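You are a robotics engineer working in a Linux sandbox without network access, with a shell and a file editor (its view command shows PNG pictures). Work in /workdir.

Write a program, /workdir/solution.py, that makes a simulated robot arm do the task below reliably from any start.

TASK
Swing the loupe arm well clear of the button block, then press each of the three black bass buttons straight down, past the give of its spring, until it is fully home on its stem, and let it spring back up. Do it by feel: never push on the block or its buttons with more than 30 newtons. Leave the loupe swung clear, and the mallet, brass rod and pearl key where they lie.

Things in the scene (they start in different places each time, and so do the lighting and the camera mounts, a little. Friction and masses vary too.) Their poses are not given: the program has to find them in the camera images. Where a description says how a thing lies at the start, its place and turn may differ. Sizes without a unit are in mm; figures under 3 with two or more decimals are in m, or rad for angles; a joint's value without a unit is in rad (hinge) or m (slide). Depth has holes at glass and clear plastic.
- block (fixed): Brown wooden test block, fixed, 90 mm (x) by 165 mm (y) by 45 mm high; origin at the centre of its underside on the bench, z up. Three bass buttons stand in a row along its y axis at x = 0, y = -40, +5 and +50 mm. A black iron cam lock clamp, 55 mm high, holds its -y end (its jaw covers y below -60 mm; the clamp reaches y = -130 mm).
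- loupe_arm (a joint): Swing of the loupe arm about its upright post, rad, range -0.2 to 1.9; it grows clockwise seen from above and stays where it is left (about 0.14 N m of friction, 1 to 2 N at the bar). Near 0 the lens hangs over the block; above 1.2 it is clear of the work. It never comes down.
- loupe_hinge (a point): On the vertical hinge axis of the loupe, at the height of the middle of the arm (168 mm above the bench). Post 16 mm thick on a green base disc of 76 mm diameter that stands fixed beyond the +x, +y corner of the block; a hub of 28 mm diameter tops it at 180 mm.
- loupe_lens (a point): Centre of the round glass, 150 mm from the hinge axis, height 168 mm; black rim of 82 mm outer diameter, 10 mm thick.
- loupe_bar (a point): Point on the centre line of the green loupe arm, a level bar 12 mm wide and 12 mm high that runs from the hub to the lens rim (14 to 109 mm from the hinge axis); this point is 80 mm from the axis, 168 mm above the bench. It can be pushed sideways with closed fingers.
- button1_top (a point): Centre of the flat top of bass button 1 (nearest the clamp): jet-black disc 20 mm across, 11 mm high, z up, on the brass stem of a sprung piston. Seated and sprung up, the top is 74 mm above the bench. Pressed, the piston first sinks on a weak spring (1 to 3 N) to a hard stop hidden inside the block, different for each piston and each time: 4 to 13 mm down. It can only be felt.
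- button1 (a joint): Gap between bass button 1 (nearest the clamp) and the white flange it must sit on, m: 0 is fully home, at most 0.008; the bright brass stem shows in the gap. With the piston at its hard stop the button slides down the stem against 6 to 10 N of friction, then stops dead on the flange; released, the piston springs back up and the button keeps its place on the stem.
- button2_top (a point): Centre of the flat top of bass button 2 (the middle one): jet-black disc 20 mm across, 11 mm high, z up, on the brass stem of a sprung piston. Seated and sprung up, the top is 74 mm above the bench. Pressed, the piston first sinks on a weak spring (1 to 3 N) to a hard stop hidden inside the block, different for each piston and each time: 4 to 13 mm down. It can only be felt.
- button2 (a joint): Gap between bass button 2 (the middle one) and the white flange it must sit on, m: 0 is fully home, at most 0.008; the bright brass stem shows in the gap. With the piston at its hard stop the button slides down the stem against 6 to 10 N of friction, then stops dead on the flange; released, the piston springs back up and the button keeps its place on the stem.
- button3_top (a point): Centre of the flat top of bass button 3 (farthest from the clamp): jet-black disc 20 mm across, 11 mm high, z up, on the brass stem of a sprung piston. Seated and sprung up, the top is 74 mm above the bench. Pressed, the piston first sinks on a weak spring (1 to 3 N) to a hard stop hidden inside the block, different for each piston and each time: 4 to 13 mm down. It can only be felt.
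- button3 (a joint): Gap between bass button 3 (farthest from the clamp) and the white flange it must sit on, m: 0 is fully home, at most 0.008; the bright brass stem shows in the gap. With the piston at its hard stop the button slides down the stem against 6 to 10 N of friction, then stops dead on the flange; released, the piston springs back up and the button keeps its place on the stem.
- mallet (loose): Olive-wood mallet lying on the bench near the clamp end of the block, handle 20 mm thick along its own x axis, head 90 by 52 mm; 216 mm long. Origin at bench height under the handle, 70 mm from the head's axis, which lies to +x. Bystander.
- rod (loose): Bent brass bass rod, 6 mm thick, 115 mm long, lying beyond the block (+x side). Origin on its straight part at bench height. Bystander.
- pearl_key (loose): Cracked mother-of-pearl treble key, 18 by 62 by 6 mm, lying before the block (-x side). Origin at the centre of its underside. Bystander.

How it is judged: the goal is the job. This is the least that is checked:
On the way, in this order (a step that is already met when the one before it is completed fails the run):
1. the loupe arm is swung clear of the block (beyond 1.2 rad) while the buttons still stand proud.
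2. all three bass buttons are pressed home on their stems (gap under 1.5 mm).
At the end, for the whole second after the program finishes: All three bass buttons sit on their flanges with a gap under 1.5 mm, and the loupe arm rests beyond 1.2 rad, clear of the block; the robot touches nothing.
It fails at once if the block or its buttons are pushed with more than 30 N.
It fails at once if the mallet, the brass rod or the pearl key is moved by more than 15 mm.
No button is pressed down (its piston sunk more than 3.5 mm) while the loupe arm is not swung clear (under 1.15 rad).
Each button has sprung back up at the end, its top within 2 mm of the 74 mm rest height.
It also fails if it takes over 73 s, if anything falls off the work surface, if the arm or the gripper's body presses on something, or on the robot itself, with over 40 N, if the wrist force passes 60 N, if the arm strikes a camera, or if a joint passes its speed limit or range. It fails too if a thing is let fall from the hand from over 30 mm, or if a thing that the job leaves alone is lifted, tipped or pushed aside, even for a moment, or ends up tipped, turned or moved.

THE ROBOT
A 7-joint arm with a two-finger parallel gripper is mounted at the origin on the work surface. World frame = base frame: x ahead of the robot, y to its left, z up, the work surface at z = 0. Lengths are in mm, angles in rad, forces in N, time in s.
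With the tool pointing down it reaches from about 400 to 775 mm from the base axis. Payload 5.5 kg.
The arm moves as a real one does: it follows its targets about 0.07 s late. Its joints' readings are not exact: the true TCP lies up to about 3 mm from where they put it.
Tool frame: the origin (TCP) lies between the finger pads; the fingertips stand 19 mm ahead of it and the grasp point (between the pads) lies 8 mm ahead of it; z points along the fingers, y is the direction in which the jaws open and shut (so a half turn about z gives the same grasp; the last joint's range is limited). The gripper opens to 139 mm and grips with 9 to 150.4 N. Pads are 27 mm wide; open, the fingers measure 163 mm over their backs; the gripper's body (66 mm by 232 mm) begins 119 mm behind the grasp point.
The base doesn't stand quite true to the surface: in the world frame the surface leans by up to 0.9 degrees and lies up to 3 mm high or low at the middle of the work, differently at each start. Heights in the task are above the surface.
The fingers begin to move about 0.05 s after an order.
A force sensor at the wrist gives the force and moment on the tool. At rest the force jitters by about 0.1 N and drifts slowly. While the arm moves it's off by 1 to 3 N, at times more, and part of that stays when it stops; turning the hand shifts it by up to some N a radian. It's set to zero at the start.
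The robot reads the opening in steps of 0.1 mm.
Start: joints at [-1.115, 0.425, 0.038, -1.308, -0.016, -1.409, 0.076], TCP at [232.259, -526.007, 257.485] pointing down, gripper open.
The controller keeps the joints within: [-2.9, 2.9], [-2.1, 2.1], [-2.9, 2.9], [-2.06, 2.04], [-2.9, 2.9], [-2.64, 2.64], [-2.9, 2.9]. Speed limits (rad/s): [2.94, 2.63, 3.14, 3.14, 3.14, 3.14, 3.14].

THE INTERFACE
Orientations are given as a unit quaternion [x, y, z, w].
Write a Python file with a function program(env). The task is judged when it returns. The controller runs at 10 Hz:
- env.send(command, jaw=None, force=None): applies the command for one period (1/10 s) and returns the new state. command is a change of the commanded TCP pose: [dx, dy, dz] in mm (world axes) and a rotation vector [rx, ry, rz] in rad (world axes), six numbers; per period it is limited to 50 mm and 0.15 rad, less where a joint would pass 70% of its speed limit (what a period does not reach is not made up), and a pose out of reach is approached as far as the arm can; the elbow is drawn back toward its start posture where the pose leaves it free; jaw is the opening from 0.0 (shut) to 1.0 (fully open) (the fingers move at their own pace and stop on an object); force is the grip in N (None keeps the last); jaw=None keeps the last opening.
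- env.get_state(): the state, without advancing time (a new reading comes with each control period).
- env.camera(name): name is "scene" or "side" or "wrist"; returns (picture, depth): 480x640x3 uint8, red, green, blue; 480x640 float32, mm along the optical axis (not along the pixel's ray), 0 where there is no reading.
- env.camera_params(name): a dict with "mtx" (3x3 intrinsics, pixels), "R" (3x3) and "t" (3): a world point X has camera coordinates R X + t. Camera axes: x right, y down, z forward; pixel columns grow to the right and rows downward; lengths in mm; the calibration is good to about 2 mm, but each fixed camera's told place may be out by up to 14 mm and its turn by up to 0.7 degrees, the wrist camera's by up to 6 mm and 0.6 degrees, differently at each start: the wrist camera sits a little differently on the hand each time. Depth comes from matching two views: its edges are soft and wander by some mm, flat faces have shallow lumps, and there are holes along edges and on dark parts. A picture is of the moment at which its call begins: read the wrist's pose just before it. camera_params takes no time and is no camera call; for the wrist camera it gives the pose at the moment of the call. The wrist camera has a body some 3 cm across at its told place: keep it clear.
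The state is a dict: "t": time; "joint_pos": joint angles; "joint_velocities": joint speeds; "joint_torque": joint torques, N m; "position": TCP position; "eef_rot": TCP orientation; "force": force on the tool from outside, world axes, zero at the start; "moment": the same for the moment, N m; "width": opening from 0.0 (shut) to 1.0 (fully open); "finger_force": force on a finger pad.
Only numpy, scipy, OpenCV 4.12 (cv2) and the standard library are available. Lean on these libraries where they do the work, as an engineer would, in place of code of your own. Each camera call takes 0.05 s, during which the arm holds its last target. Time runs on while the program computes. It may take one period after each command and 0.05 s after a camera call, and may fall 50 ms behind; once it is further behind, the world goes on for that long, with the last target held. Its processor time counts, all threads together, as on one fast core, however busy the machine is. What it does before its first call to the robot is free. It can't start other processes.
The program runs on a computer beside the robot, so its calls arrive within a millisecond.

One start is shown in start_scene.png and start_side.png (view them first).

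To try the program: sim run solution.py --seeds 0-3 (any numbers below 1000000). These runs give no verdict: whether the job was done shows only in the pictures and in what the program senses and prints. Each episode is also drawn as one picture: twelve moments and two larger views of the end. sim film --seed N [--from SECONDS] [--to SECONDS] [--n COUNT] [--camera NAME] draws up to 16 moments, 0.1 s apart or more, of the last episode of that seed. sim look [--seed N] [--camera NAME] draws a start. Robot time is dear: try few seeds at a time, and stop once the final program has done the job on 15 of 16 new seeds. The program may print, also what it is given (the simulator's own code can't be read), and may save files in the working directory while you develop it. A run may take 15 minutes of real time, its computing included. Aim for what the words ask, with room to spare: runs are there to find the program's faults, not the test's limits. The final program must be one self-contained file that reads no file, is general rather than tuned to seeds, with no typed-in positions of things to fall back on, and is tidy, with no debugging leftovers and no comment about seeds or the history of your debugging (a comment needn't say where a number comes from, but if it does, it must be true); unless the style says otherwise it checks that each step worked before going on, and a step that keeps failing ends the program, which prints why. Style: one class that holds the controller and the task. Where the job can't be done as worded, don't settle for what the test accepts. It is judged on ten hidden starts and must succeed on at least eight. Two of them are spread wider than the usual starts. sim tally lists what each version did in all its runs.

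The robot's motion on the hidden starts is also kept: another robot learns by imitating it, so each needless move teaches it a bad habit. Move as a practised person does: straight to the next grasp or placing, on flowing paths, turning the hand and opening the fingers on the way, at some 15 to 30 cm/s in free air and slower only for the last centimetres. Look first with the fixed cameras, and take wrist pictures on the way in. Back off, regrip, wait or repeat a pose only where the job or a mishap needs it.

View /workdir/start_scene.png

View /workdir/start_side.png

```bash
cd /workdir; ls -la; sim --help; sim run --help; sim look --help; sim film --help; python3 --version; nproc
```

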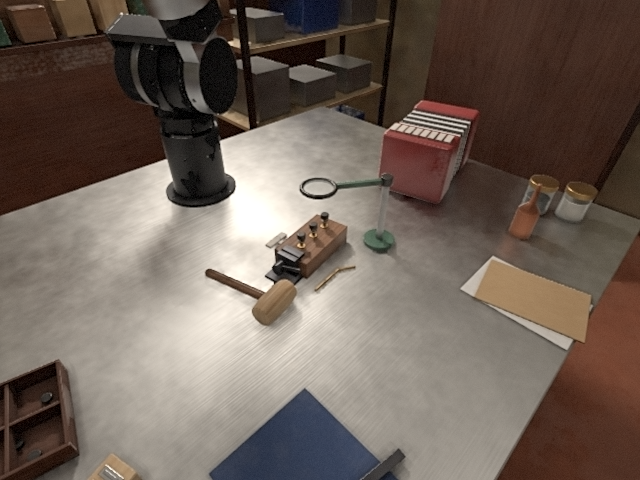

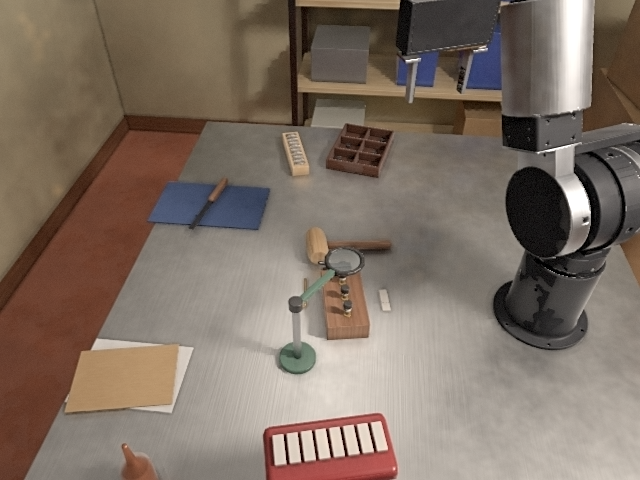

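```text
total 816
drwxr-xr-x  3 agent agent   4096 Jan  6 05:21 .
drwxr-xr-x 23 root  root    4096 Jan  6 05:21 ..
drwxr-xr-x  2 agent agent   4096 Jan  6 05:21 pics
-rw-r--r--  1 agent agent 427825 Jan  1  1970 start_scene.png
-rw-r--r--  1 agent agent 392772 Jan  1  1970 start_side.png
usage: sim [-h] {run,look,film,tally} ...

positional arguments:
  {run,look,film,tally}

options:
  -h, --help            show this help message and exit
usage: sim run [-h] [--seeds SEEDS] [--film] program

positional arguments:
  program

options:
  -h, --help     show this help message and exit
  --seeds SEEDS
  --film
usage: sim look [-h] [--seed SEED] [--camera CAMERA]

options:
  -h, --help       show this help message and exit
  --seed SEED
  --camera CAMERA
usage: sim film [-h] [--seed SEED] [--from START] [--to STOP] [--n N]
                [--camera CAMERA]

options:
  -h, --help       show this help message and exit
  --seed SEED
  --from START
  --to STOP
  --n N
  --camera CAMERA
Python 3.13.15
4
```

```bash
cd /workdir; mkdir -p data; cat > grab.py <<'E'
import numpy as np, pickle, time, os
def program(env):
    s=env.get_state()
    d={'state':s}
    for c in ['scene','side','wrist']:
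        d[c]=(env.camera(c),env.camera_params(c))
    n=len(os.listdir('/workdir/data'))
    key=int(d['scene'][1]['t'][0]*1000)
    pickle.dump(d,open(f'/workdir/data/g{key}.pkl','wb'))
    print(key,s)
    for c in ['scene','side','wrist']:
        p=d[c][1]; R=np.array(p['R']); print(c,np.array(p['mtx']).ravel(),R.round(3).tolist(),-R.T@np.array(p['t']))
E
sim run grab.py --seeds 0-3; ls data pics; sim tally
```

```text
seed 0: ran (1.45 s)
  peaks (forces smoothed over 0.04 s; joint_speed as a share of its limit): {'wrist_N': 0.04, 'joint_speed': 0.0}
  printed:
    -327470 {'t': 0.0, 'joint_pos': array([-1.1153999 ,  0.42478119,  0.03767717, -1.30832172, -0.01553096,
           -1.40881949,  0.0764066 ]), 'joint_velocities': array([-0.00237826, -0.00122643, -0.00182172, -0.00060174,  0.00107194,
            0.00387527,  0.00058324]), 'joint_torque': array([-3.40893764e-01, -7.18979717e+01, -3.09559326e+00,  2.87730389e+01,
           -1.88419091e+00,  7.64725748e-02,  1.41151831e-02]), 'position': array([ 232.35493364, -525.94466489,  257.47399429]), 'eef_rot': array([ 8.37838432e-01, -5.45918265e-01,  2.82247002e-05, -9.68355854e-05]), 'force': array([0., 0., 0.]), 'moment': array([-0.0023322 , -0.00150856, -0.003508  ]), 'finger_force': 0.0, 'width': 1.000389329488104}
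    scene [373.13235156   0.         317.07530832   0.         373.13235156
     240.21198276   0.           0.           1.        ] [[0.702, 0.712, 0.009], [0.465, -0.45, -0.762], [-0.539, 0.539, -0.647]] [ 885.81213943 -420.85679593  589.55526494]
    side [528.89007802   0.         311.21774288   0.         528.89007802
     242.69087483   0.           0.           1.        ] [[-0.993, -0.12, 0.02], [-0.095, 0.664, -0.742], [0.075, -0.738, -0.671]] [423.866428   802.38301974 878.929122  ]
    wrist [337.39273719   0.         314.36247536   0.         337.39273719
     241.56078978   0.           0.           1.        ] [[-0.915, -0.404, -0.001], [-0.393, 0.891, 0.228], [-0.091, 0.209, -0.974]] [ 280.53303507 -593.76470125  479.66595447]
seed 1: ran (1.45 s)
  peaks (forces smoothed over 0.04 s; joint_speed as a share of its limit): {'wrist_N': 0.04, 'joint_speed': 0.0}
  printed:
    -347088 {'t': 0.0, 'joint_pos': array([-1.11540593,  0.42539342,  0.03766035, -1.308333  , -0.01554543,
           -1.40880627,  0.07639831]), 'joint_velocities': array([-0.00213722, -0.00012869,  0.00235754,  0.00264928,  0.00161145,
            0.00164755,  0.00082132]), 'joint_torque': array([ 6.30913078e-01, -6.13158879e+01, -2.68460401e+00,  2.87651053e+01,
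           -1.76000979e+00,  6.15626573e-02,  1.39721439e-02]), 'position': array([ 232.31959809, -525.91515037,  257.11969103]), 'eef_rot': array([ 8.37835491e-01, -5.45922681e-01, -2.39009100e-04, -2.43982990e-04]), 'force': array([0., 0., 0.]), 'moment': array([ 0.00346173, -0.00792029,  0.0023433 ]), 'finger_force': 0.0, 'width': 1.000389329488104}
    scene [373.13235156   0.         317.07530832   0.         373.13235156
     240.21198276   0.           0.           1.        ] [[0.721, 0.693, 0.001], [0.419, -0.434, -0.797], [-0.552, 0.575, -0.604]] [ 898.62829136 -434.55428169  539.49581582]
    side [528.89007802   0.         311.21774288   0.         528.89007802
     242.69087483   0.           0.           1.        ] [[-0.996, -0.084, -0.001], [-0.056, 0.664, -0.745], [0.063, -0.743, -0.667]] [434.42070002 823.91669788 884.70233149]
    wrist [337.39273719   0.         314.36247536   0.         337.39273719
     241.56078978   0.           0.           1.        ] [[-0.915, -0.404, -0.001], [-0.393, 0.891, 0.229], [-0.091, 0.209, -0.974]] [ 280.55936049 -593.85742206  479.272077  ]
seed 2: ran (1.45 s)
  peaks (forces smoothed over 0.04 s; joint_speed as a share of its limit): {'wrist_N': 0.04, 'joint_speed': 0.0}
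  printed:
    -319632 {'t': 0.0, 'joint_pos': array([-1.11538779,  0.42539151,  0.03767703, -1.30832932, -0.01553129,
           -1.40880475,  0.07640104]), 'joint_velocities': array([ 0.00159027,  0.00091198,  0.00170207, -0.00163838,  0.00120581,
            0.0009919 ,  0.00044244]), 'joint_torque': array([-5.67503584e-01, -6.11010325e+01, -3.21261690e+00,  2.87857476e+01,
           -1.90520254e+00,  7.93828584e-02, -2.49137032e-03]), 'position': array([ 232.3446013 , -525.90789908,  257.12050408]), 'eef_rot': array([ 8.37843206e-01, -5.45910840e-01, -2.30800490e-04, -2.51310677e-04]), 'force': array([0., 0., 0.]), 'moment': array([ 0.00087183,  0.00454837, -0.00247721]), 'finger_force': 0.0, 'width': 1.000389329488104}
    scene [373.13235156   0.         317.07530832   0.         373.13235156
     240.21198276   0.           0.           1.        ] [[0.688, 0.726, -0.005], [0.468, -0.448, -0.762], [-0.555, 0.522, -0.647]] [ 900.89854078 -409.2116955   564.59710944]
    side [528.89007802   0.         311.21774288   0.         528.89007802
     242.69087483   0.           0.           1.        ] [[-0.992, -0.127, -0.006], [-0.081, 0.673, -0.735], [0.097, -0.728, -0.678]] [419.51617874 822.56091533 915.91743816]
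    wrist [337.39273719   0.         314.36247536   0.         337.39273719
     241.56078978   0.           0.           1.        ] [[-0.915, -0.404, -0.001], [-0.393, 0.891, 0.229], [-0.091, 0.209, -0.974]] [ 280.5701165  -593.84822433  479.27736884]
seed 3: ran (1.45 s)
  peaks (forces smoothed over 0.04 s; joint_speed as a share of its limit): {'wrist_N': 0.05, 'joint_speed': 0.0}
  printed:
    -323373 {'t': 0.0, 'joint_pos': array([-1.11538822,  0.42478606,  0.03767973, -1.30832299, -0.01551188,
           -1.40880485,  0.07640225]), 'joint_velocities': array([ 0.0001643 ,  0.00127872, -0.00041615, -0.00135764,  0.0006145 ,
           -0.0011974 , -0.00015361]), 'joint_torque': array([-8.84193806e-01, -7.26284306e+01, -3.50735160e+00,  2.86444178e+01,
           -1.96110074e+00,  1.51045849e-02,  1.70777714e-02]), 'position': array([ 232.3720287 , -525.94229881,  257.46945747]), 'eef_rot': array([ 8.37842607e-01, -5.45911855e-01,  3.67846621e-05, -1.03585907e-04]), 'force': array([0., 0., 0.]), 'moment': array([-0.00230393, -0.00320289, -0.00489777]), 'finger_force': 0.0, 'width': 1.000389329488104}
    scene [373.13235156   0.         317.07530832   0.         373.13235156
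     240.21198276   0.           0.           1.        ] [[0.693, 0.721, 0.008], [0.478, -0.451, -0.753], [-0.539, 0.526, -0.657]] [ 895.73106003 -419.41519747  571.78430805]
    side [528.89007802   0.         311.21774288   0.         528.89007802
     242.69087483   0.           0.           1.        ] [[-0.994, -0.111, -0.009], [-0.064, 0.634, -0.771], [0.091, -0.766, -0.637]] [390.00071029 837.44384418 873.53428807]
    wrist [337.39273719   0.         314.36247536   0.         337.39273719
     241.56078978   0.           0.           1.        ] [[-0.915, -0.404, -0.001], [-0.393, 0.891, 0.228], [-0.091, 0.209, -0.974]] [ 280.54140875 -593.76126625  479.66585752]
4 run
data:
g-319632.pkl
g-323373.pkl
g-327470.pkl
g-347088.pkl

pics:
version 1, grab.py: 4 runs, on seeds 0-3; peak wrist force 0 N, highest fall 0 mm, largest shift of a thing to be left alone 0 mm
The program as it stands hasn't run.
```

```bash
cd /workdir; sim run grab.py --seeds 4-13 | grep -E "^seed|^    -" | cut -c1-30; cat > view.py <<'E'
import pickle,glob,numpy as np,cv2,os
fs=sorted(glob.glob('data/g*.pkl'),key=os.path.getmtime)
def cloud(img,dep,p):
    K=np.array(p['mtx']);R=np.array(p['R']);t=np.array(p['t'])
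    v,u=np.mgrid[:480,:640]
    X=np.stack([(u-K[0,2])/K[0,0]*dep,(v-K[1,2])/K[1,1]*dep,dep],-1)
    return (X-t)@R
if __name__=='__main__':
  for cam,box in [('scene',(190,130,430,340)),('side',(230,200,470,410))]:
    T=[]
    for f in fs[:12]:
        d=pickle.load(open(f,'rb'));(img,dep),p=d[cam]
        T.append(cv2.resize(img[box[1]:box[3],box[0]:box[2],::-1],None,fx=1.7,fy=1.7,interpolation=cv2.INTER_CUBIC))
    cv2.imwrite(f'pics/all_{cam}.png',np.vstack([np.hstack(T[i:i+4]) for i in (0,4,8)]))
  d=pickle.load(open(fs[0],'rb'));rows=[]
  for cam,box in [('scene',(190,130,430,340)),('side',(230,200,470,410))]:
    (img,dep),p=d[cam];P=cloud(img,dep,p)
    h=cv2.applyColorMap(np.clip((P[...,2]+20)*1.2,0,255).astype(np.uint8),cv2.COLORMAP_TURBO);h[dep==0]=0
    rows.append(np.hstack([cv2.resize(a[box[1]:box[3],box[0]:box[2]],None,fx=3,fy=3,interpolation=cv2.INTER_NEAREST) for a in (img[...,::-1],h)]))
  cv2.imwrite('pics/depth.png',np.vstack(rows))
E
python3 view.py; ls pics
```

View /workdir/pics/all_scene.png

View /workdir/pics/all_side.png

View /workdir/pics/depth.png

```text
seed 4: ran (1.45 s)
    -318148 {'t': 0.0, 'joint_
seed 5: ran (1.45 s)
    -342816 {'t': 0.0, 'joint_
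seed 6: ran (1.45 s)
    -342913 {'t': 0.0, 'joint_
seed 7: ran (1.45 s)
    -341494 {'t': 0.0, 'joint_
seed 8: ran (1.45 s)
    -300006 {'t': 0.0, 'joint_
seed 9: ran (1.45 s)
    -351405 {'t': 0.0, 'joint_
seed 10: ran (1.45 s)
    -372245 {'t': 0.0, 'joint_
seed 11: ran (1.45 s)
    -298660 {'t': 0.0, 'joint_
seed 12: ran (1.45 s)
    -319214 {'t': 0.0, 'joint_
seed 13: ran (1.45 s)
    -310893 {'t': 0.0, 'joint_
all_scene.png
all_side.png
depth.png
```

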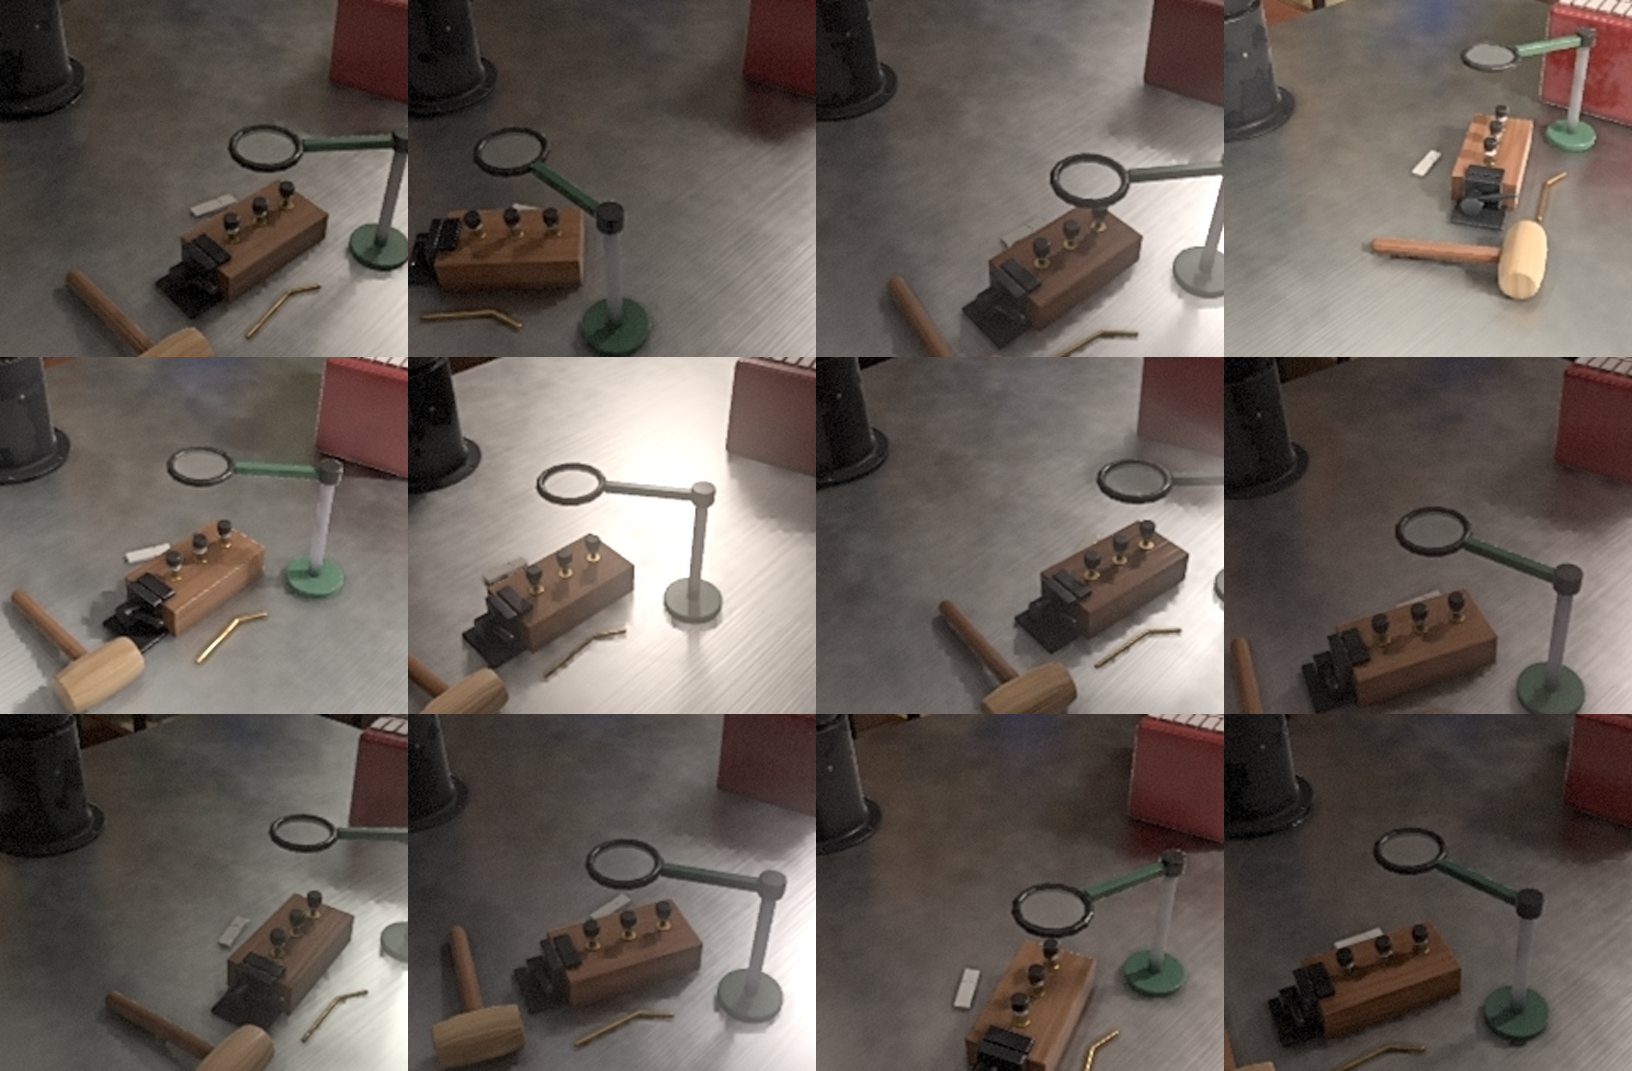

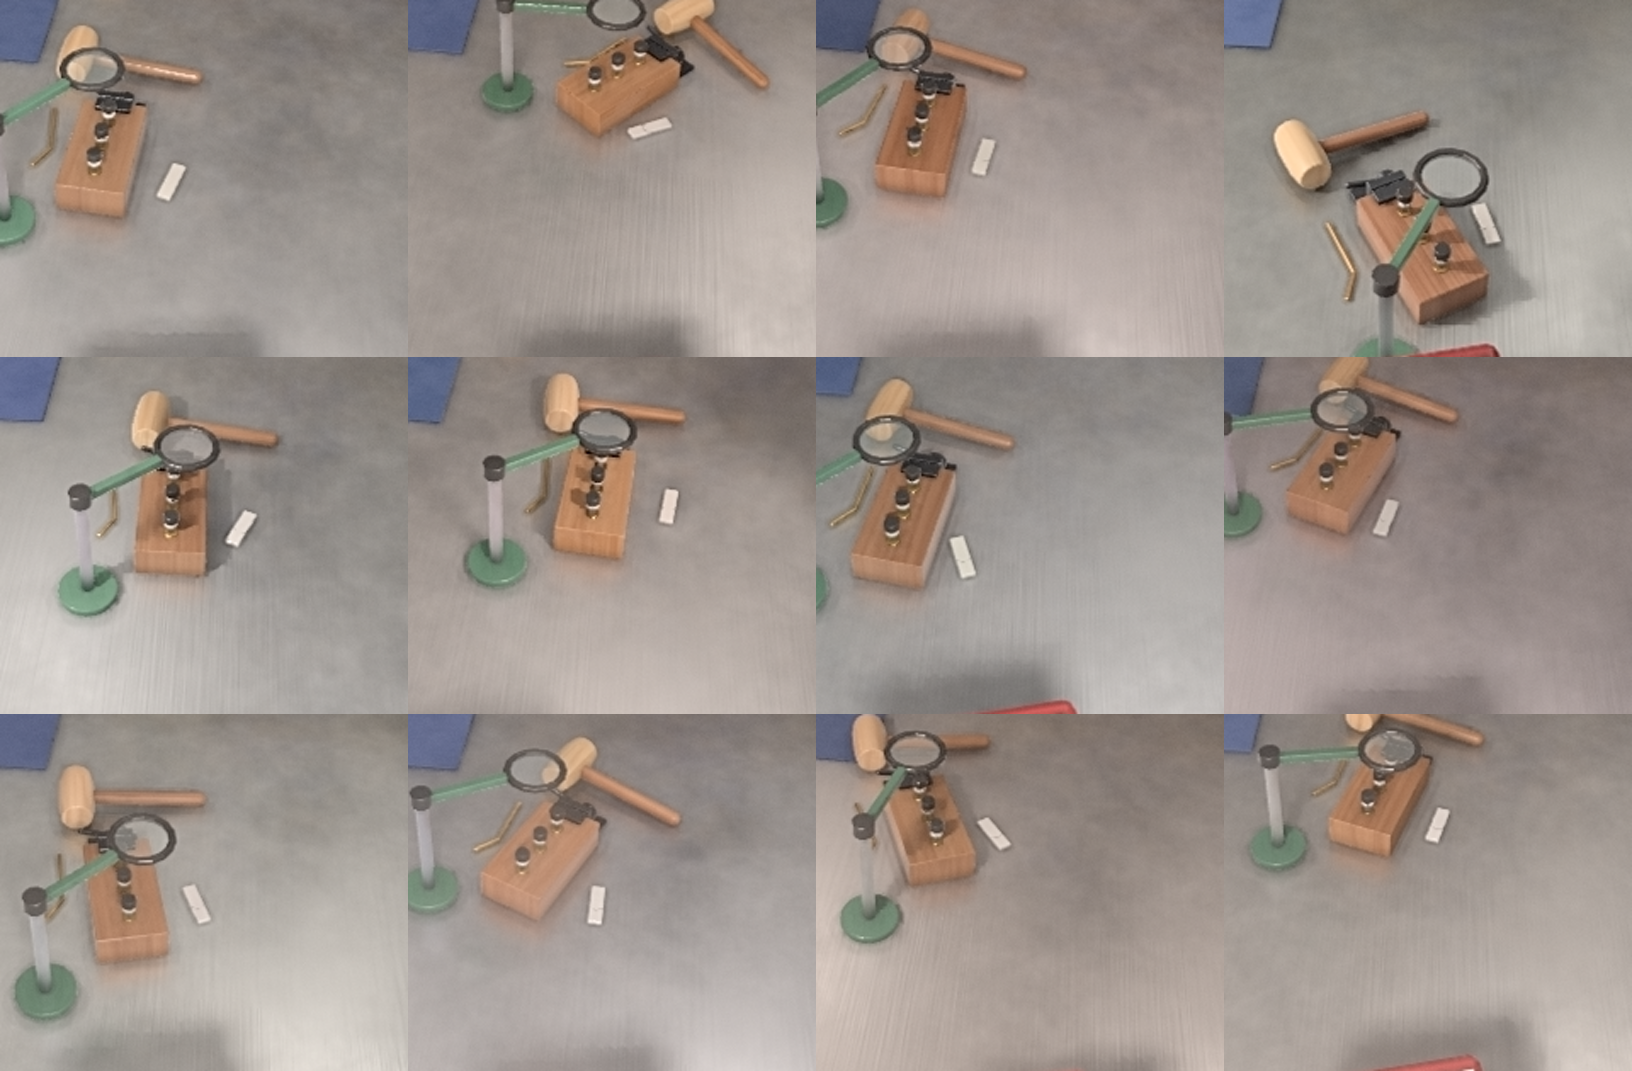

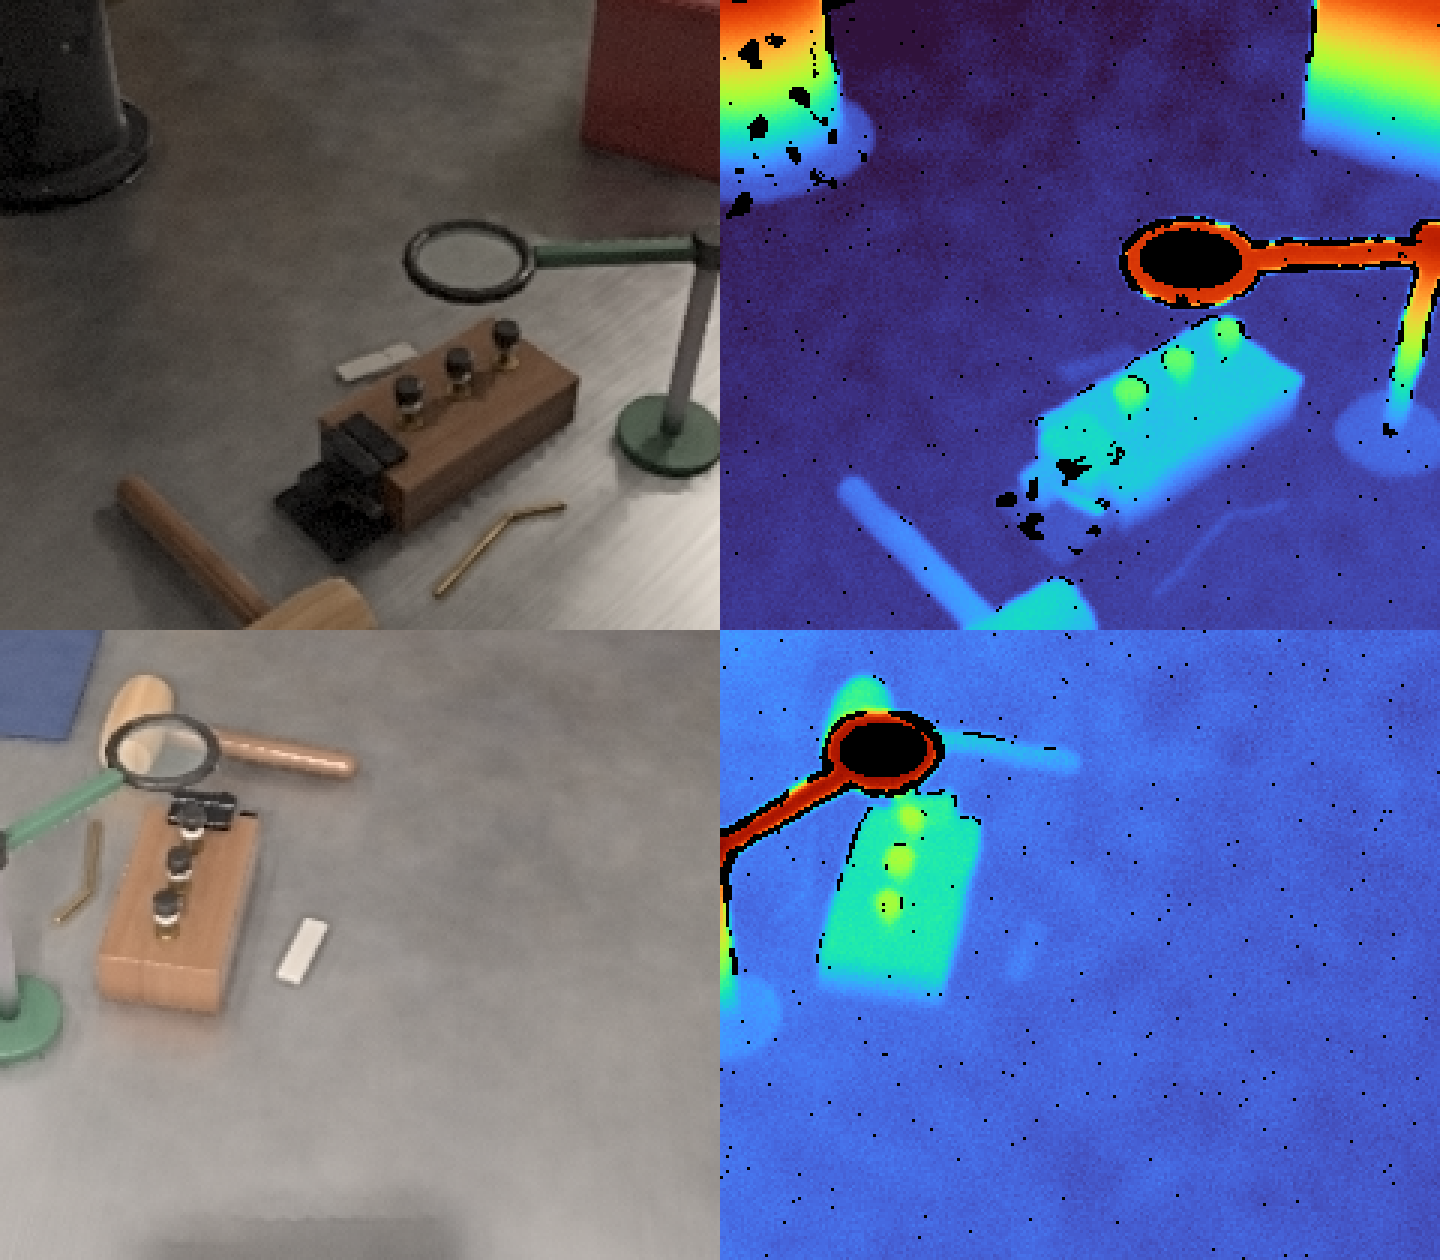

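```bash
cd /workdir; cat > view2.py <<'E'
from view import *
def level(P,ok):
    Q=P[ok&(abs(P[...,2])<30)&(P[...,0]>150)&(P[...,0]<850)&(abs(P[...,1])<400)][::7]
    m=np.ones(len(Q),bool)
    for th in (12,6,4,3):
        A=np.c_[Q[:,:2],np.ones(len(Q))];c=np.linalg.lstsq(A[m],Q[m,2],rcond=None)[0];m=abs(A@c-Q[:,2])<th
    return c
T=[]
for f in fs[:6]:
  d=pickle.load(open(f,'rb'))
  for cam in ('scene','side'):
    (img,dep),p=d[cam];P=cloud(img,dep,p);c=level(P,dep>0);print(cam,c.round(4),c@[550,0,1])
    Q=P[dep>0];h=Q[:,2]-Q[:,:2]@c[:2]-c[2]
    i=((Q[:,0]-100)/2).astype(int);j=((Q[:,1]+450)/2).astype(int);k=(i>=0)&(i<420)&(j>=0)&(j<450)
    H=np.zeros((420,450));np.maximum.at(H,(i[k],j[k]),h[k]+20)
    T.append(cv2.applyColorMap(np.clip(H*1.1,0,255).astype(np.uint8),cv2.COLORMAP_TURBO))
cv2.imwrite('pics/top.png',np.vstack([np.hstack(T[i:i+4]) for i in (0,4,8)]))
(img,dep),p=d['wrist']
cv2.imwrite('pics/w.png',np.hstack([img[...,::-1],cv2.applyColorMap(np.clip(dep/2.2,0,255).astype(np.uint8),cv2.COLORMAP_TURBO)]))
from scipy.spatial.transform import Rotation as Ro
Rt=Ro.from_quat(d['state']['eef_rot']).as_matrix();R=np.array(p['R']);print(Rt,Rt.T@(-R.T@p['t']-d['state']['position']),Rt.T@R.T)
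E
python3 view2.py
```

View /workdir/pics/top.png

View /workdir/pics/w.png

```text
scene [ 2.02000e-02 -1.40000e-03 -1.83728e+01] -7.259227812342489
side [ 0.0193 -0.0074 -1.8212] 8.798819481382159
scene [ 5.300e-03  2.010e-02 -5.978e+00] -3.0892490650567033
side [ 1.19000e-02  1.47000e-02 -1.29301e+01] -6.405038928342093
scene [-6.10000e-03  1.56000e-02  2.04896e+01] 17.16066663255972
side [-0.0089  0.0126 -5.2637] -10.148362341158098
scene [-0.0089  0.0046 -1.3358] -6.224200194507198
side [-1.6600e-02 -3.2000e-03  3.8681e+00] -5.2621617914149255
scene [-0.0033  0.0067  1.3603] -0.4437030435863203
side [ 2.5000e-03  1.7400e-02 -4.0477e+00] -2.6993728358992715
scene [-4.400e-03  3.200e-03  9.491e+00] 7.08692981371011
side [-1.5000e-03  1.0000e-03  9.7897e+00] 8.946619403972415
[[ 4.03935229e-01 -9.14787577e-01  1.38692308e-04]
 [-9.14787587e-01 -4.03935217e-01  1.08461538e-04]
 [-4.31965597e-05 -1.70685438e-04 -9.99999985e-01]] [  81.48695633  -16.72152648 -222.19479902] [[-2.34617086e-04 -9.73688037e-01 -2.27884953e-01]
 [ 9.99999659e-01 -4.80150719e-05 -8.24386615e-04]
 [ 7.91753473e-04 -2.27885068e-01  9.73687716e-01]]
```

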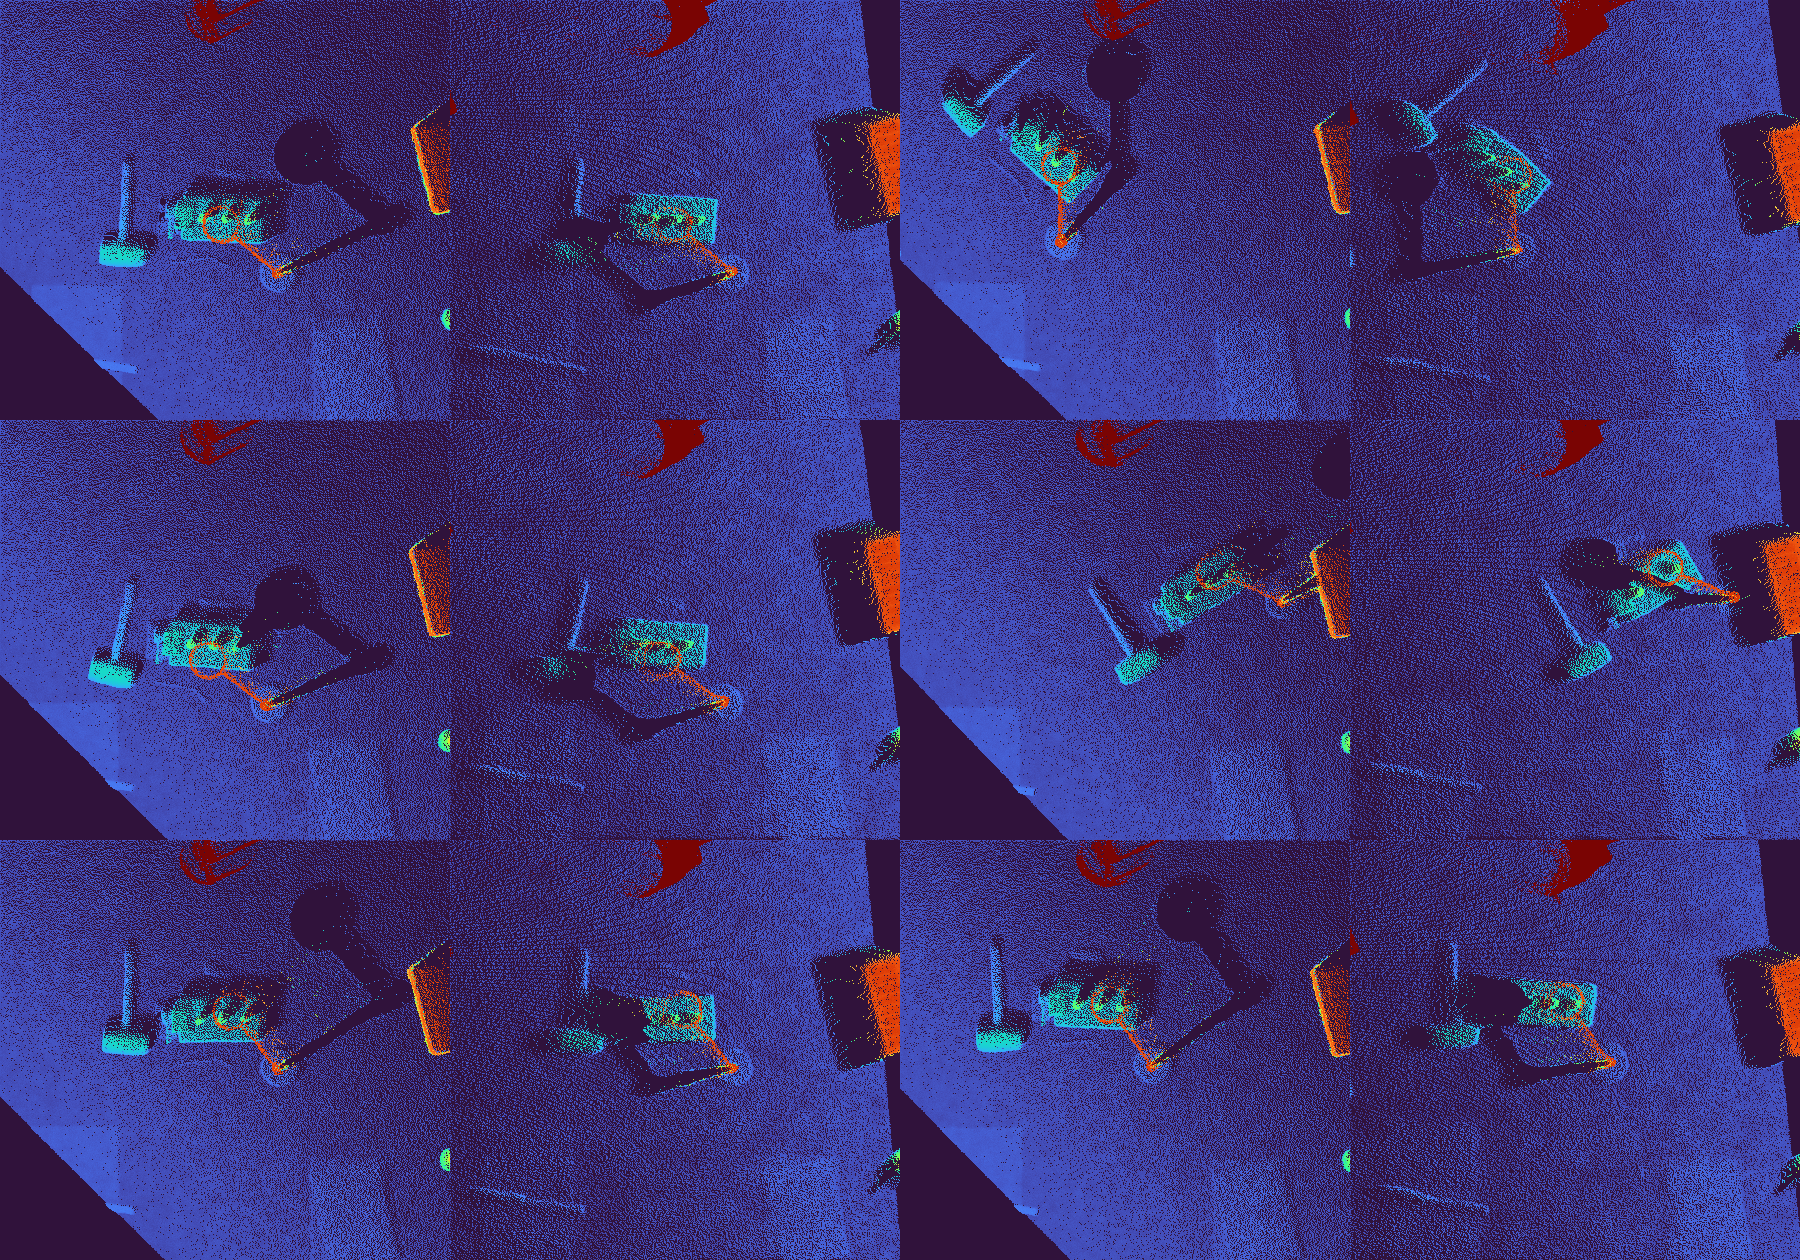

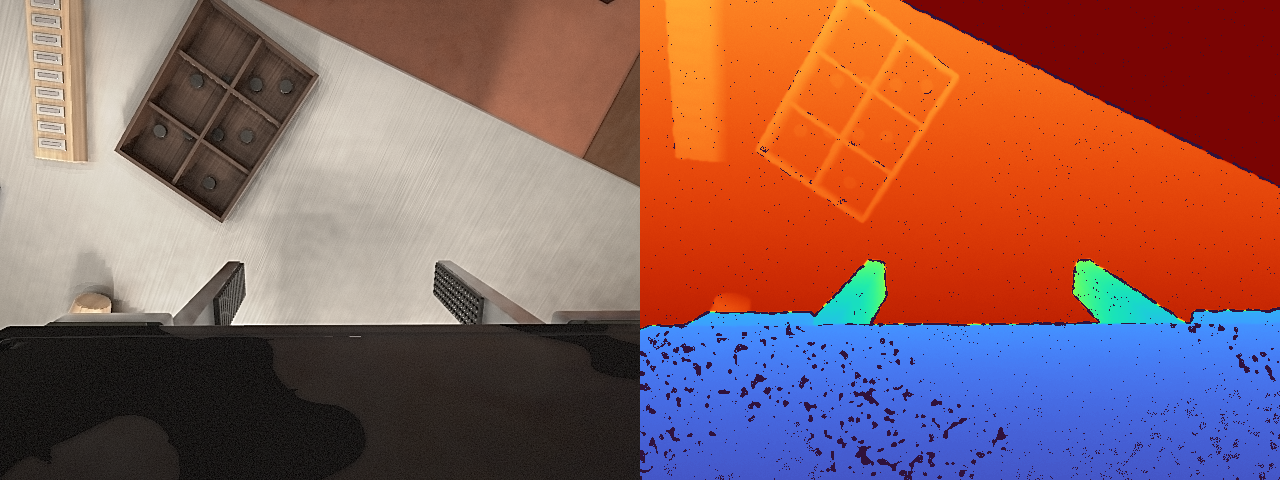

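```bash
cd /workdir; cat > proto.py <<'E'
from view import *
import time
from scipy.optimize import least_squares
def unit(a): return np.array([np.cos(a),np.sin(a)])
def rot(a): return np.array([[np.cos(a),-np.sin(a)],[np.sin(a),np.cos(a)]])
def local(xy,pose): return (xy-pose[:2])@rot(pose[2])
def pts(d,cam):
    (img,dep),p=d[cam];P=cloud(img,dep,p)
    k=np.ones((3,3),np.uint8)
    ok=(dep>0)&(cv2.dilate(dep,k)-cv2.erode(np.where(dep>0,dep,1e4).astype(np.float32),k)<25)
    Q=P[ok];Q=Q[(Q[:,0]>150)&(Q[:,0]<900)&(abs(Q[:,1])<450)]
    S=Q[abs(Q[:,2])<35][::15];A=np.c_[S[:,:2],np.ones(len(S))];m=np.ones(len(S),bool)
    for th in (12,6,4,3):
        c=np.linalg.lstsq(A[m],S[m,2],rcond=None)[0];m=abs(A@c-S[:,2])<th
    Q[:,2]-=Q[:,:2]@c[:2]+c[2]
    return Q
def ldist(q):
    ring=abs(np.hypot(q[...,0]-150,q[...,1])-36)
    bar=np.hypot(q[...,0]-np.clip(q[...,0],0,114),q[...,1])
    hub=np.maximum(np.hypot(q[...,0],q[...,1])-9,0)
    return np.minimum(np.minimum(ring,bar),hub)
CELL=5
def search(xy,weight,half,angles):
    ij=((xy-[150,-450])/CELL).astype(int)
    G=np.zeros((151,181),np.float32);G[ij[:,0],ij[:,1]]=1
    n=half//CELL;G=np.pad(G,n)
    g=np.stack(np.mgrid[-n:n+1,-n:n+1],-1)*CELL
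    best=(-1e9,)
    for a in angles:
        S=cv2.matchTemplate(G,weight(g@rot(a)).astype(np.float32),cv2.TM_CCORR)
        i=np.unravel_index(S.argmax(),S.shape)
        if S[i]>best[0]: best=(S[i],np.r_[(np.array(i)+.5)*CELL+[150,-450],a])
    return best
def lw(q):
    d=ldist(q+[95,0]);return np.where(d<7,1,np.where((d>12)&(d<30),-1,0))
def bw(q):
    d=np.maximum(abs(q[...,0])-45,abs(q[...,1])-82.5);return np.where(d<0,1,np.where(d<25,-1,0))
BY=np.array([-40,5,50.])
if __name__=='__main__':
 for s,f in enumerate(fs):
  d=pickle.load(open(f,'rb'))
  for cam in ('scene','side'):
    t=time.time()
    Q=pts(d,cam);L=Q[(Q[:,2]>158)&(Q[:,2]<186),:2]
    sc,p=search(L,lw,125,np.arange(0,2*np.pi,np.pi/30));p[:2]-=95*unit(p[2])
    L=L[ldist(local(L,p))<15]
    p=least_squares(lambda p:ldist(local(L,p)),p,loss='soft_l1',f_scale=4,x_scale=[1,1,.01]).x
    B=Q[(abs(Q[:,2]-47)<11)&(np.hypot(*(Q[:,:2]-p[:2]).T)<300),:2]
    sb,b=search(B,bw,130,p[2]-np.radians(225)+np.arange(-.6,.61,.05))
    T=Q[(Q[:,2]>68)&(Q[:,2]<90),:2];q=local(T,b);T=T[(abs(q[:,0])<30)&(abs(q[:,1])<85)]
    def bd(b):
        q=local(T,b);return np.hypot(q[:,:1],q[:,1:]-BY).min(1)
    b2=least_squares(bd,b,loss='soft_l1',f_scale=8,x_scale=[1,1,.01]).x
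    print(s,cam,'%3d %4d'%(sc,sb),p.round(2),b.round(2),b2.round(2),len(T),'| hinge',local(p[:2],b2).round(0),'ang %.1f'%np.degrees(p[2]-b2[2]),'%.2f'%(time.time()-t))
E
python3 proto.py
```

```text
0 scene 134  418 [647.79 104.86   3.99] [ 5.425e+02 -7.500e+00 -4.000e-02] [ 5.4118e+02 -5.9800e+00 -5.0000e-02] 165 | hinge [101. 116.] ang 231.5 0.09
0 side  97  465 [640.52 113.36   4.03] [ 5.375e+02  2.500e+00 -4.000e-02] [ 5.3686e+02  4.0200e+00 -4.0000e-02] 118 | hinge [ 99. 114.] ang 233.6 0.06
1 scene 142  436 [ 582.61 -129.78    3.15] [ 422.5  -142.5    -0.73] [ 424.02 -144.01   -0.74] 155 | hinge [107. 118.] ang 222.8 0.06
1 side 103  392 [ 600.72 -116.07    3.21] [ 437.5  -132.5    -0.82] [ 440.08 -134.16   -0.72] 71 | hinge [109. 120.] ang 225.0 0.06
2 scene 140  433 [673.31  83.5    4.05] [ 5.525e+02 -3.250e+01 -3.000e-02] [ 5.5421e+02 -3.0590e+01 -9.0000e-02] 151 | hinge [108. 125.] ang 237.2 0.06
2 side 125  451 [663.61  96.23   4.11] [ 5.475e+02 -1.750e+01 -2.000e-02] [ 5.476e+02 -1.903e+01 -5.000e-02] 122 | hinge [110. 121.] ang 238.3 0.06
3 scene 103  403 [465.32 314.88   4.27] [437.5  152.5    0.55] [434.52 160.7    0.53] 84 | hinge [104. 118.] ang 214.5 0.07
3 side 141  351 [453.66 318.25   4.31] [422.5  167.5    0.59] [423.02 164.87   0.54] 154 | hinge [106. 115.] ang 216.0 0.06
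4 scene 106  397 [560.27 104.73   3.81] [ 4.625e+02 -3.750e+01  3.000e-02] [ 4.621e+02 -1.417e+01  5.000e-02] 123 | hinge [104. 114.] ang 215.4 0.05
4 side 128  437 [553.78 114.8    3.85] [4.575e+02 1.250e+01 2.000e-02] [ 4.5818e+02 -1.9400e+00  8.0000e-02] 102 | hinge [104. 109.] ang 216.2 0.06
5 scene 123  408 [553.32  52.87   3.74] [ 4.325e+02 -6.250e+01 -4.000e-02] [ 4.3528e+02 -5.8890e+01 -6.0000e-02] 146 | hinge [111. 119.] ang 217.6 0.06
5 side 113  441 [544.94  69.78   3.77] [ 4.275e+02 -3.750e+01 -6.000e-02] [ 4.2603e+02 -4.2680e+01 -6.0000e-02] 101 | hinge [112. 120.] ang 219.7 0.05
6 scene 136  429 [673.64 158.97   3.87] [ 5.475e+02  4.750e+01 -1.500e-01] [ 5.5037e+02  5.6540e+01 -1.6000e-01] 154 | hinge [106. 120.] ang 231.0 0.06
6 side 122  462 [671.81 169.55   3.94] [ 5.525e+02  6.250e+01 -1.300e-01] [ 5.5376e+02  6.4260e+01 -1.4000e-01] 150 | hinge [102. 121.] ang 234.2 0.05
7 scene 134  430 [654.97  -8.79   3.38] [ 5.125e+02 -7.750e+01 -3.500e-01] [ 5.1411e+02 -7.9580e+01 -3.5000e-01] 189 | hinge [108. 115.] ang 213.6 0.06
7 side 116  406 [659.17  -5.46   3.43] [ 5.175e+02 -7.750e+01 -3.500e-01] [ 5.1671e+02 -7.7560e+01 -3.6000e-01] 70 | hinge [108. 118.] ang 217.3 0.05
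8 scene 119  420 [620.07 188.92   3.9 ] [5.425e+02 3.750e+01 2.200e-01] [5.3974e+02 4.8540e+01 2.3000e-01] 136 | hinge [111. 118.] ang 209.8 0.05
8 side 134  346 [595.7  184.72   3.95] [5.125e+02 4.750e+01 2.200e-01] [5.1549e+02 4.5900e+01 2.3000e-01] 109 | hinge [110. 116.] ang 212.8 0.06
9 scene 129  415 [671.19  41.59   3.62] [ 5.275e+02 -1.250e+01 -4.100e-01] [ 5.2765e+02 -1.6300e+01 -4.2000e-01] 152 | hinge [107. 112.] ang 231.6 0.06
9 side 103  427 [661.08  56.71   3.67] [ 5.175e+02 -2.500e+00 -4.000e-01] [ 5.1665e+02 -1.0700e+00 -4.3000e-01] 116 | hinge [107. 112.] ang 234.9 0.06
10 scene 143  436 [611.09  98.32   4.42] [ 5.575e+02 -6.250e+01  4.000e-01] [ 5.5652e+02 -5.8230e+01  4.0000e-01] 206 | hinge [111. 123.] ang 230.6 0.06
10 side 113  434 [613.75 108.68   4.48] [ 5.625e+02 -4.250e+01  4.100e-01] [ 5.6263e+02 -4.5200e+01  4.1000e-01] 123 | hinge [108. 121.] ang 233.5 0.06
11 scene 131  420 [595.18 -24.18   3.29] [ 4.625e+02 -1.075e+02 -2.900e-01] [ 4.6184e+02 -1.0936e+02 -3.0000e-01] 186 | hinge [102. 121.] ang 205.7 0.06
11 side 133  362 [614.38 -12.41   3.34] [ 4.825e+02 -9.250e+01 -2.900e-01] [ 4.7928e+02 -9.8730e+01 -3.7000e-01] 46 | hinge [ 95. 129.] ang 212.5 0.06
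12 scene 128  405 [648.45 217.81   3.9 ] [ 5.475e+02  9.250e+01 -3.000e-02] [ 5.4512e+02  9.4710e+01 -3.0000e-02] 126 | hinge [100. 126.] ang 225.2 0.05
12 side 133  436 [640.77 222.92   3.96] [ 5.375e+02  1.025e+02 -6.000e-02] [ 5.3927e+02  9.9270e+01 -6.0000e-02] 106 | hinge [ 94. 129.] ang 230.5 0.05
13 scene 133  408 [582.18  93.25   3.64] [ 4.675e+02 -2.250e+01 -4.000e-02] [ 4.692e+02 -1.033e+01 -1.100e-01] 128 | hinge [101. 115.] ang 214.7 0.06
13 side 129  437 [576.7  109.55   3.73] [ 4.675e+02  7.500e+00 -5.000e-02] [ 4.6681e+02  1.8100e+00 -1.0000e-01] 95 | hinge [ 99. 118.] ang 219.4 0.06
```

```bash
cd /workdir; cat > exp1.py <<'E'
import numpy as np, cv2, pickle
from scipy.optimize import least_squares
from scipy.ndimage import gaussian_filter1d
from scipy.spatial.transform import Rotation as Ro
E
sed -n '/^def cloud/,/return (X-t)/p' view.py >> exp1.py; sed -n '/^def unit/,/^BY=/p' proto.py >> exp1.py; cat >> exp1.py <<'E'
def program(env):
    log={'pics':[],'tr':[]}
    try: run(env,log)
    finally: pickle.dump(log,open('/workdir/data/e%d.pkl'%log['key'],'wb'))
def run(env,log):
    d={c:(env.camera(c),env.camera_params(c)) for c in ('scene','side')}
    log['key']=int(d['scene'][1]['t'][0]*1000);print(log['key'])
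    def loupe(Q,p):
        L=Q[(Q[:,2]>158)&(Q[:,2]<186),:2]
        for g in (35,12):
            M=L[ldist(local(L,p))<g];M=M[::max(1,len(M)//400)]
            p=least_squares(lambda p:ldist(local(M,p)),p,loss='soft_l1',f_scale=4,x_scale=[1,1,.01]).x
        return p
    def block(Q,b):
        T=Q[(Q[:,2]>70)&(Q[:,2]<90),:2];q=local(T,b);T=T[(abs(q[:,0])<35)&(abs(q[:,1])<85)]
        def bd(b):
            q=local(T,b);return np.hypot(q[:,:1],q[:,1:]-BY).min(1)
        return least_squares(bd,b,loss='soft_l1',f_scale=8,x_scale=[1,1,.01]).x
    ps=[];bs=[]
    for cam in d:
        Q=pts(d,cam);L=Q[(Q[:,2]>158)&(Q[:,2]<186),:2]
        sc,p=search(L,lw,125,np.arange(0,2*np.pi,np.pi/30));p[:2]-=95*unit(p[2]);p=loupe(Q,p)
        B=Q[(abs(Q[:,2]-47)<11)&(np.hypot(*(Q[:,:2]-p[:2]).T)<300),:2]
        sb,b=search(B,bw,130,p[2]-np.radians(225)+np.arange(-.6,.61,.05));ps.append(p);bs.append(block(Q,b))
    p=np.mean(ps,0);b=np.mean(bs,0);print(p,b)
    s=env.get_state();C={'p':s['position'].copy(),'R':Ro.from_quat(s['eef_rot']),'s':s,'v':0,'tag':''}
    def step(x,R=None):
        R=R or C['R']
        s=env.send(np.r_[x-C['p'],(R*C['R'].inv()).as_rotvec()],jaw=0.0,force=40)
        C['v']=np.linalg.norm(x-C['p'])*10;C.update(p=np.array(x,float),R=R,s=s);log['tr'].append((C['tag'],C['p'],s));return s
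    def pic():
        pr=env.camera_params('wrist');im=env.camera('wrist');log['pics'].append((C['tag'],im,pr,env.get_state(),C['s']));return pts({'w':(im,pr)},'w')
    def go(W,R=None,vmax=250,left=0,stop=None):
        W=np.vstack([C['p'],W]);S=np.r_[0,np.cumsum(np.linalg.norm(np.diff(W,axis=0),axis=1))]
        n=int(S[-1]/2)+2;u=np.linspace(0,S[-1],n);X=np.stack([np.interp(u,S,w) for w in W.T],1)
        X=gaussian_filter1d(np.pad(X,((30,30),(0,0)),'reflect',reflect_type='odd'),6,axis=0)[30:-30]
        ds=np.linalg.norm(np.diff(X,axis=0),axis=1);S=np.r_[0,np.cumsum(ds)]
        k=np.linalg.norm(np.gradient(np.gradient(X,S,axis=0),S,axis=0),axis=1)
        v=np.minimum(vmax,np.sqrt(600/(k+1e-9)));v[0]=C['v'];v[-1]=0
        for i in range(1,n):v[i]=min(v[i],np.sqrt(v[i-1]**2+2*600*ds[i-1]))
        for i in range(n-2,0,-1):v[i]=min(v[i],np.sqrt(v[i+1]**2+2*600*ds[i]))
        T=np.r_[0,np.cumsum(2*ds/(v[1:]+v[:-1]))];R0=C['R'];rv=((R or R0)*R0.inv()).as_rotvec()
        for t in np.arange(.1,T[-1]+.1,.1):
            a=np.interp(t,T,S);x=np.array([np.interp(t,T,w) for w in X.T])
            s=step(x,Ro.from_rotvec(rv*min(1,a/(S[-1]-left)))*R0)
            if left and S[-1]-a<left:return
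            if stop and stop(s):break
        C['v']=0
    Rh=Ro.from_euler('z',b[2])*Ro.from_euler('x',np.pi)
    def at(p,x,y,z):return np.r_[p[:2]+rot(p[2])@[x,y],z+19]
    pic()
    C['tag']='in';go([at(p,68,55,215)],Rh,left=170)
    Q=pic();p=loupe(Q,p);print('wrist',p)
    zero=b[2]+np.radians(227)
    def arc(a0,a1):return [np.r_[p[:2]+75*unit(a),152+19] for a in np.linspace(a0,a1,20)]
    C['tag']='swing';go([at(p,68,55,215),at(p,68,40,152)]+arc(p[2]+.35,zero-1.55+.27),Rh,vmax=200)
    for i in range(3):step(C['p'])
    Q=pic();b=block(Q,b);zero2=b[2]+np.radians(227);print('block',b)
    p2=loupe(Q,np.r_[p[:2],zero-1.55]);print('loupe',p2,zero2-p2[2])
    f0=C['s']['force'].copy();C['tag']='stop'
    go(arc(zero-1.55+.25,zero-2.2+.27),vmax=12,stop=lambda s:np.linalg.norm(s['force']-f0)>7)
    step(C['p']);Q=pic();e=C['p'][:2]-p[:2];p2=loupe(Q,np.r_[p[:2],np.arctan2(e[1],e[0])-.27]);print('at stop',p2,(zero2-p2[2])%(2*np.pi),'hinge',local(p2[:2],b))
    for y in BY[::-1]:
        C['tag']='hop'
        go([at(b,0,y,130)] if y==50 else [C['p']+[0,0,35],at(b,0,y,110)]);step(C['p'])
        b=block(pic(),b);print(b)
        go([at(b,0,y,92)])
        for i in range(3):step(C['p'])
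        f0=C['s']['force'][2];C['tag']='press%d'%y
        dz={50:.3,5:.5,-40:.4}[y]
        for i in range(140):
            s=step(C['p']-[0,0,dz])
            if s['force'][2]-f0>14:break
        if s['force'][2]-f0<20:
            for i in range(3):step(C['p'])
    C['tag']='out';go([C['p']+[0,0,70]]);step(C['p']);pic()
E
sim run exp1.py --seeds 0; ls pics data | grep -v g-
```

```text
seed 0: ran (35.61 s, 0.21 s of it while the program computed)
  peaks (forces smoothed over 0.04 s; joint_speed as a share of its limit): {'wrist_N': 22.87, 'joint_speed': 0.16}
  printed:
    -327470
    [668.4441668   89.8769647    4.07623627] [ 5.50928246e+02 -2.50443290e+01 -7.92961630e-02]
    wrist [665.56166306  89.82018081   4.0697816 ]
    block [ 5.48617480e+02 -2.28704489e+01 -6.58284678e-02]
    loupe [666.14053079  91.16500415   2.33774426] 1.5583246731104654
    at stop [666.73698263  90.6036886    2.05542279] 1.840646146394012 hinge [110.3992315  120.99837385]
    [ 5.49133114e+02 -2.34453318e+01 -8.43367389e-02]
    [ 5.49345736e+02 -2.40075755e+01 -6.28770881e-02]
    [ 5.50063368e+02 -2.47396780e+01 -7.84544906e-03]
seed 0 drawn, picture: /workdir/pics/film_15_0.png
1 run
data:
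e-327470.pkl

pics:
all_scene.png
all_side.png
depth.png
film_15_0.png
top.png
w.png
```

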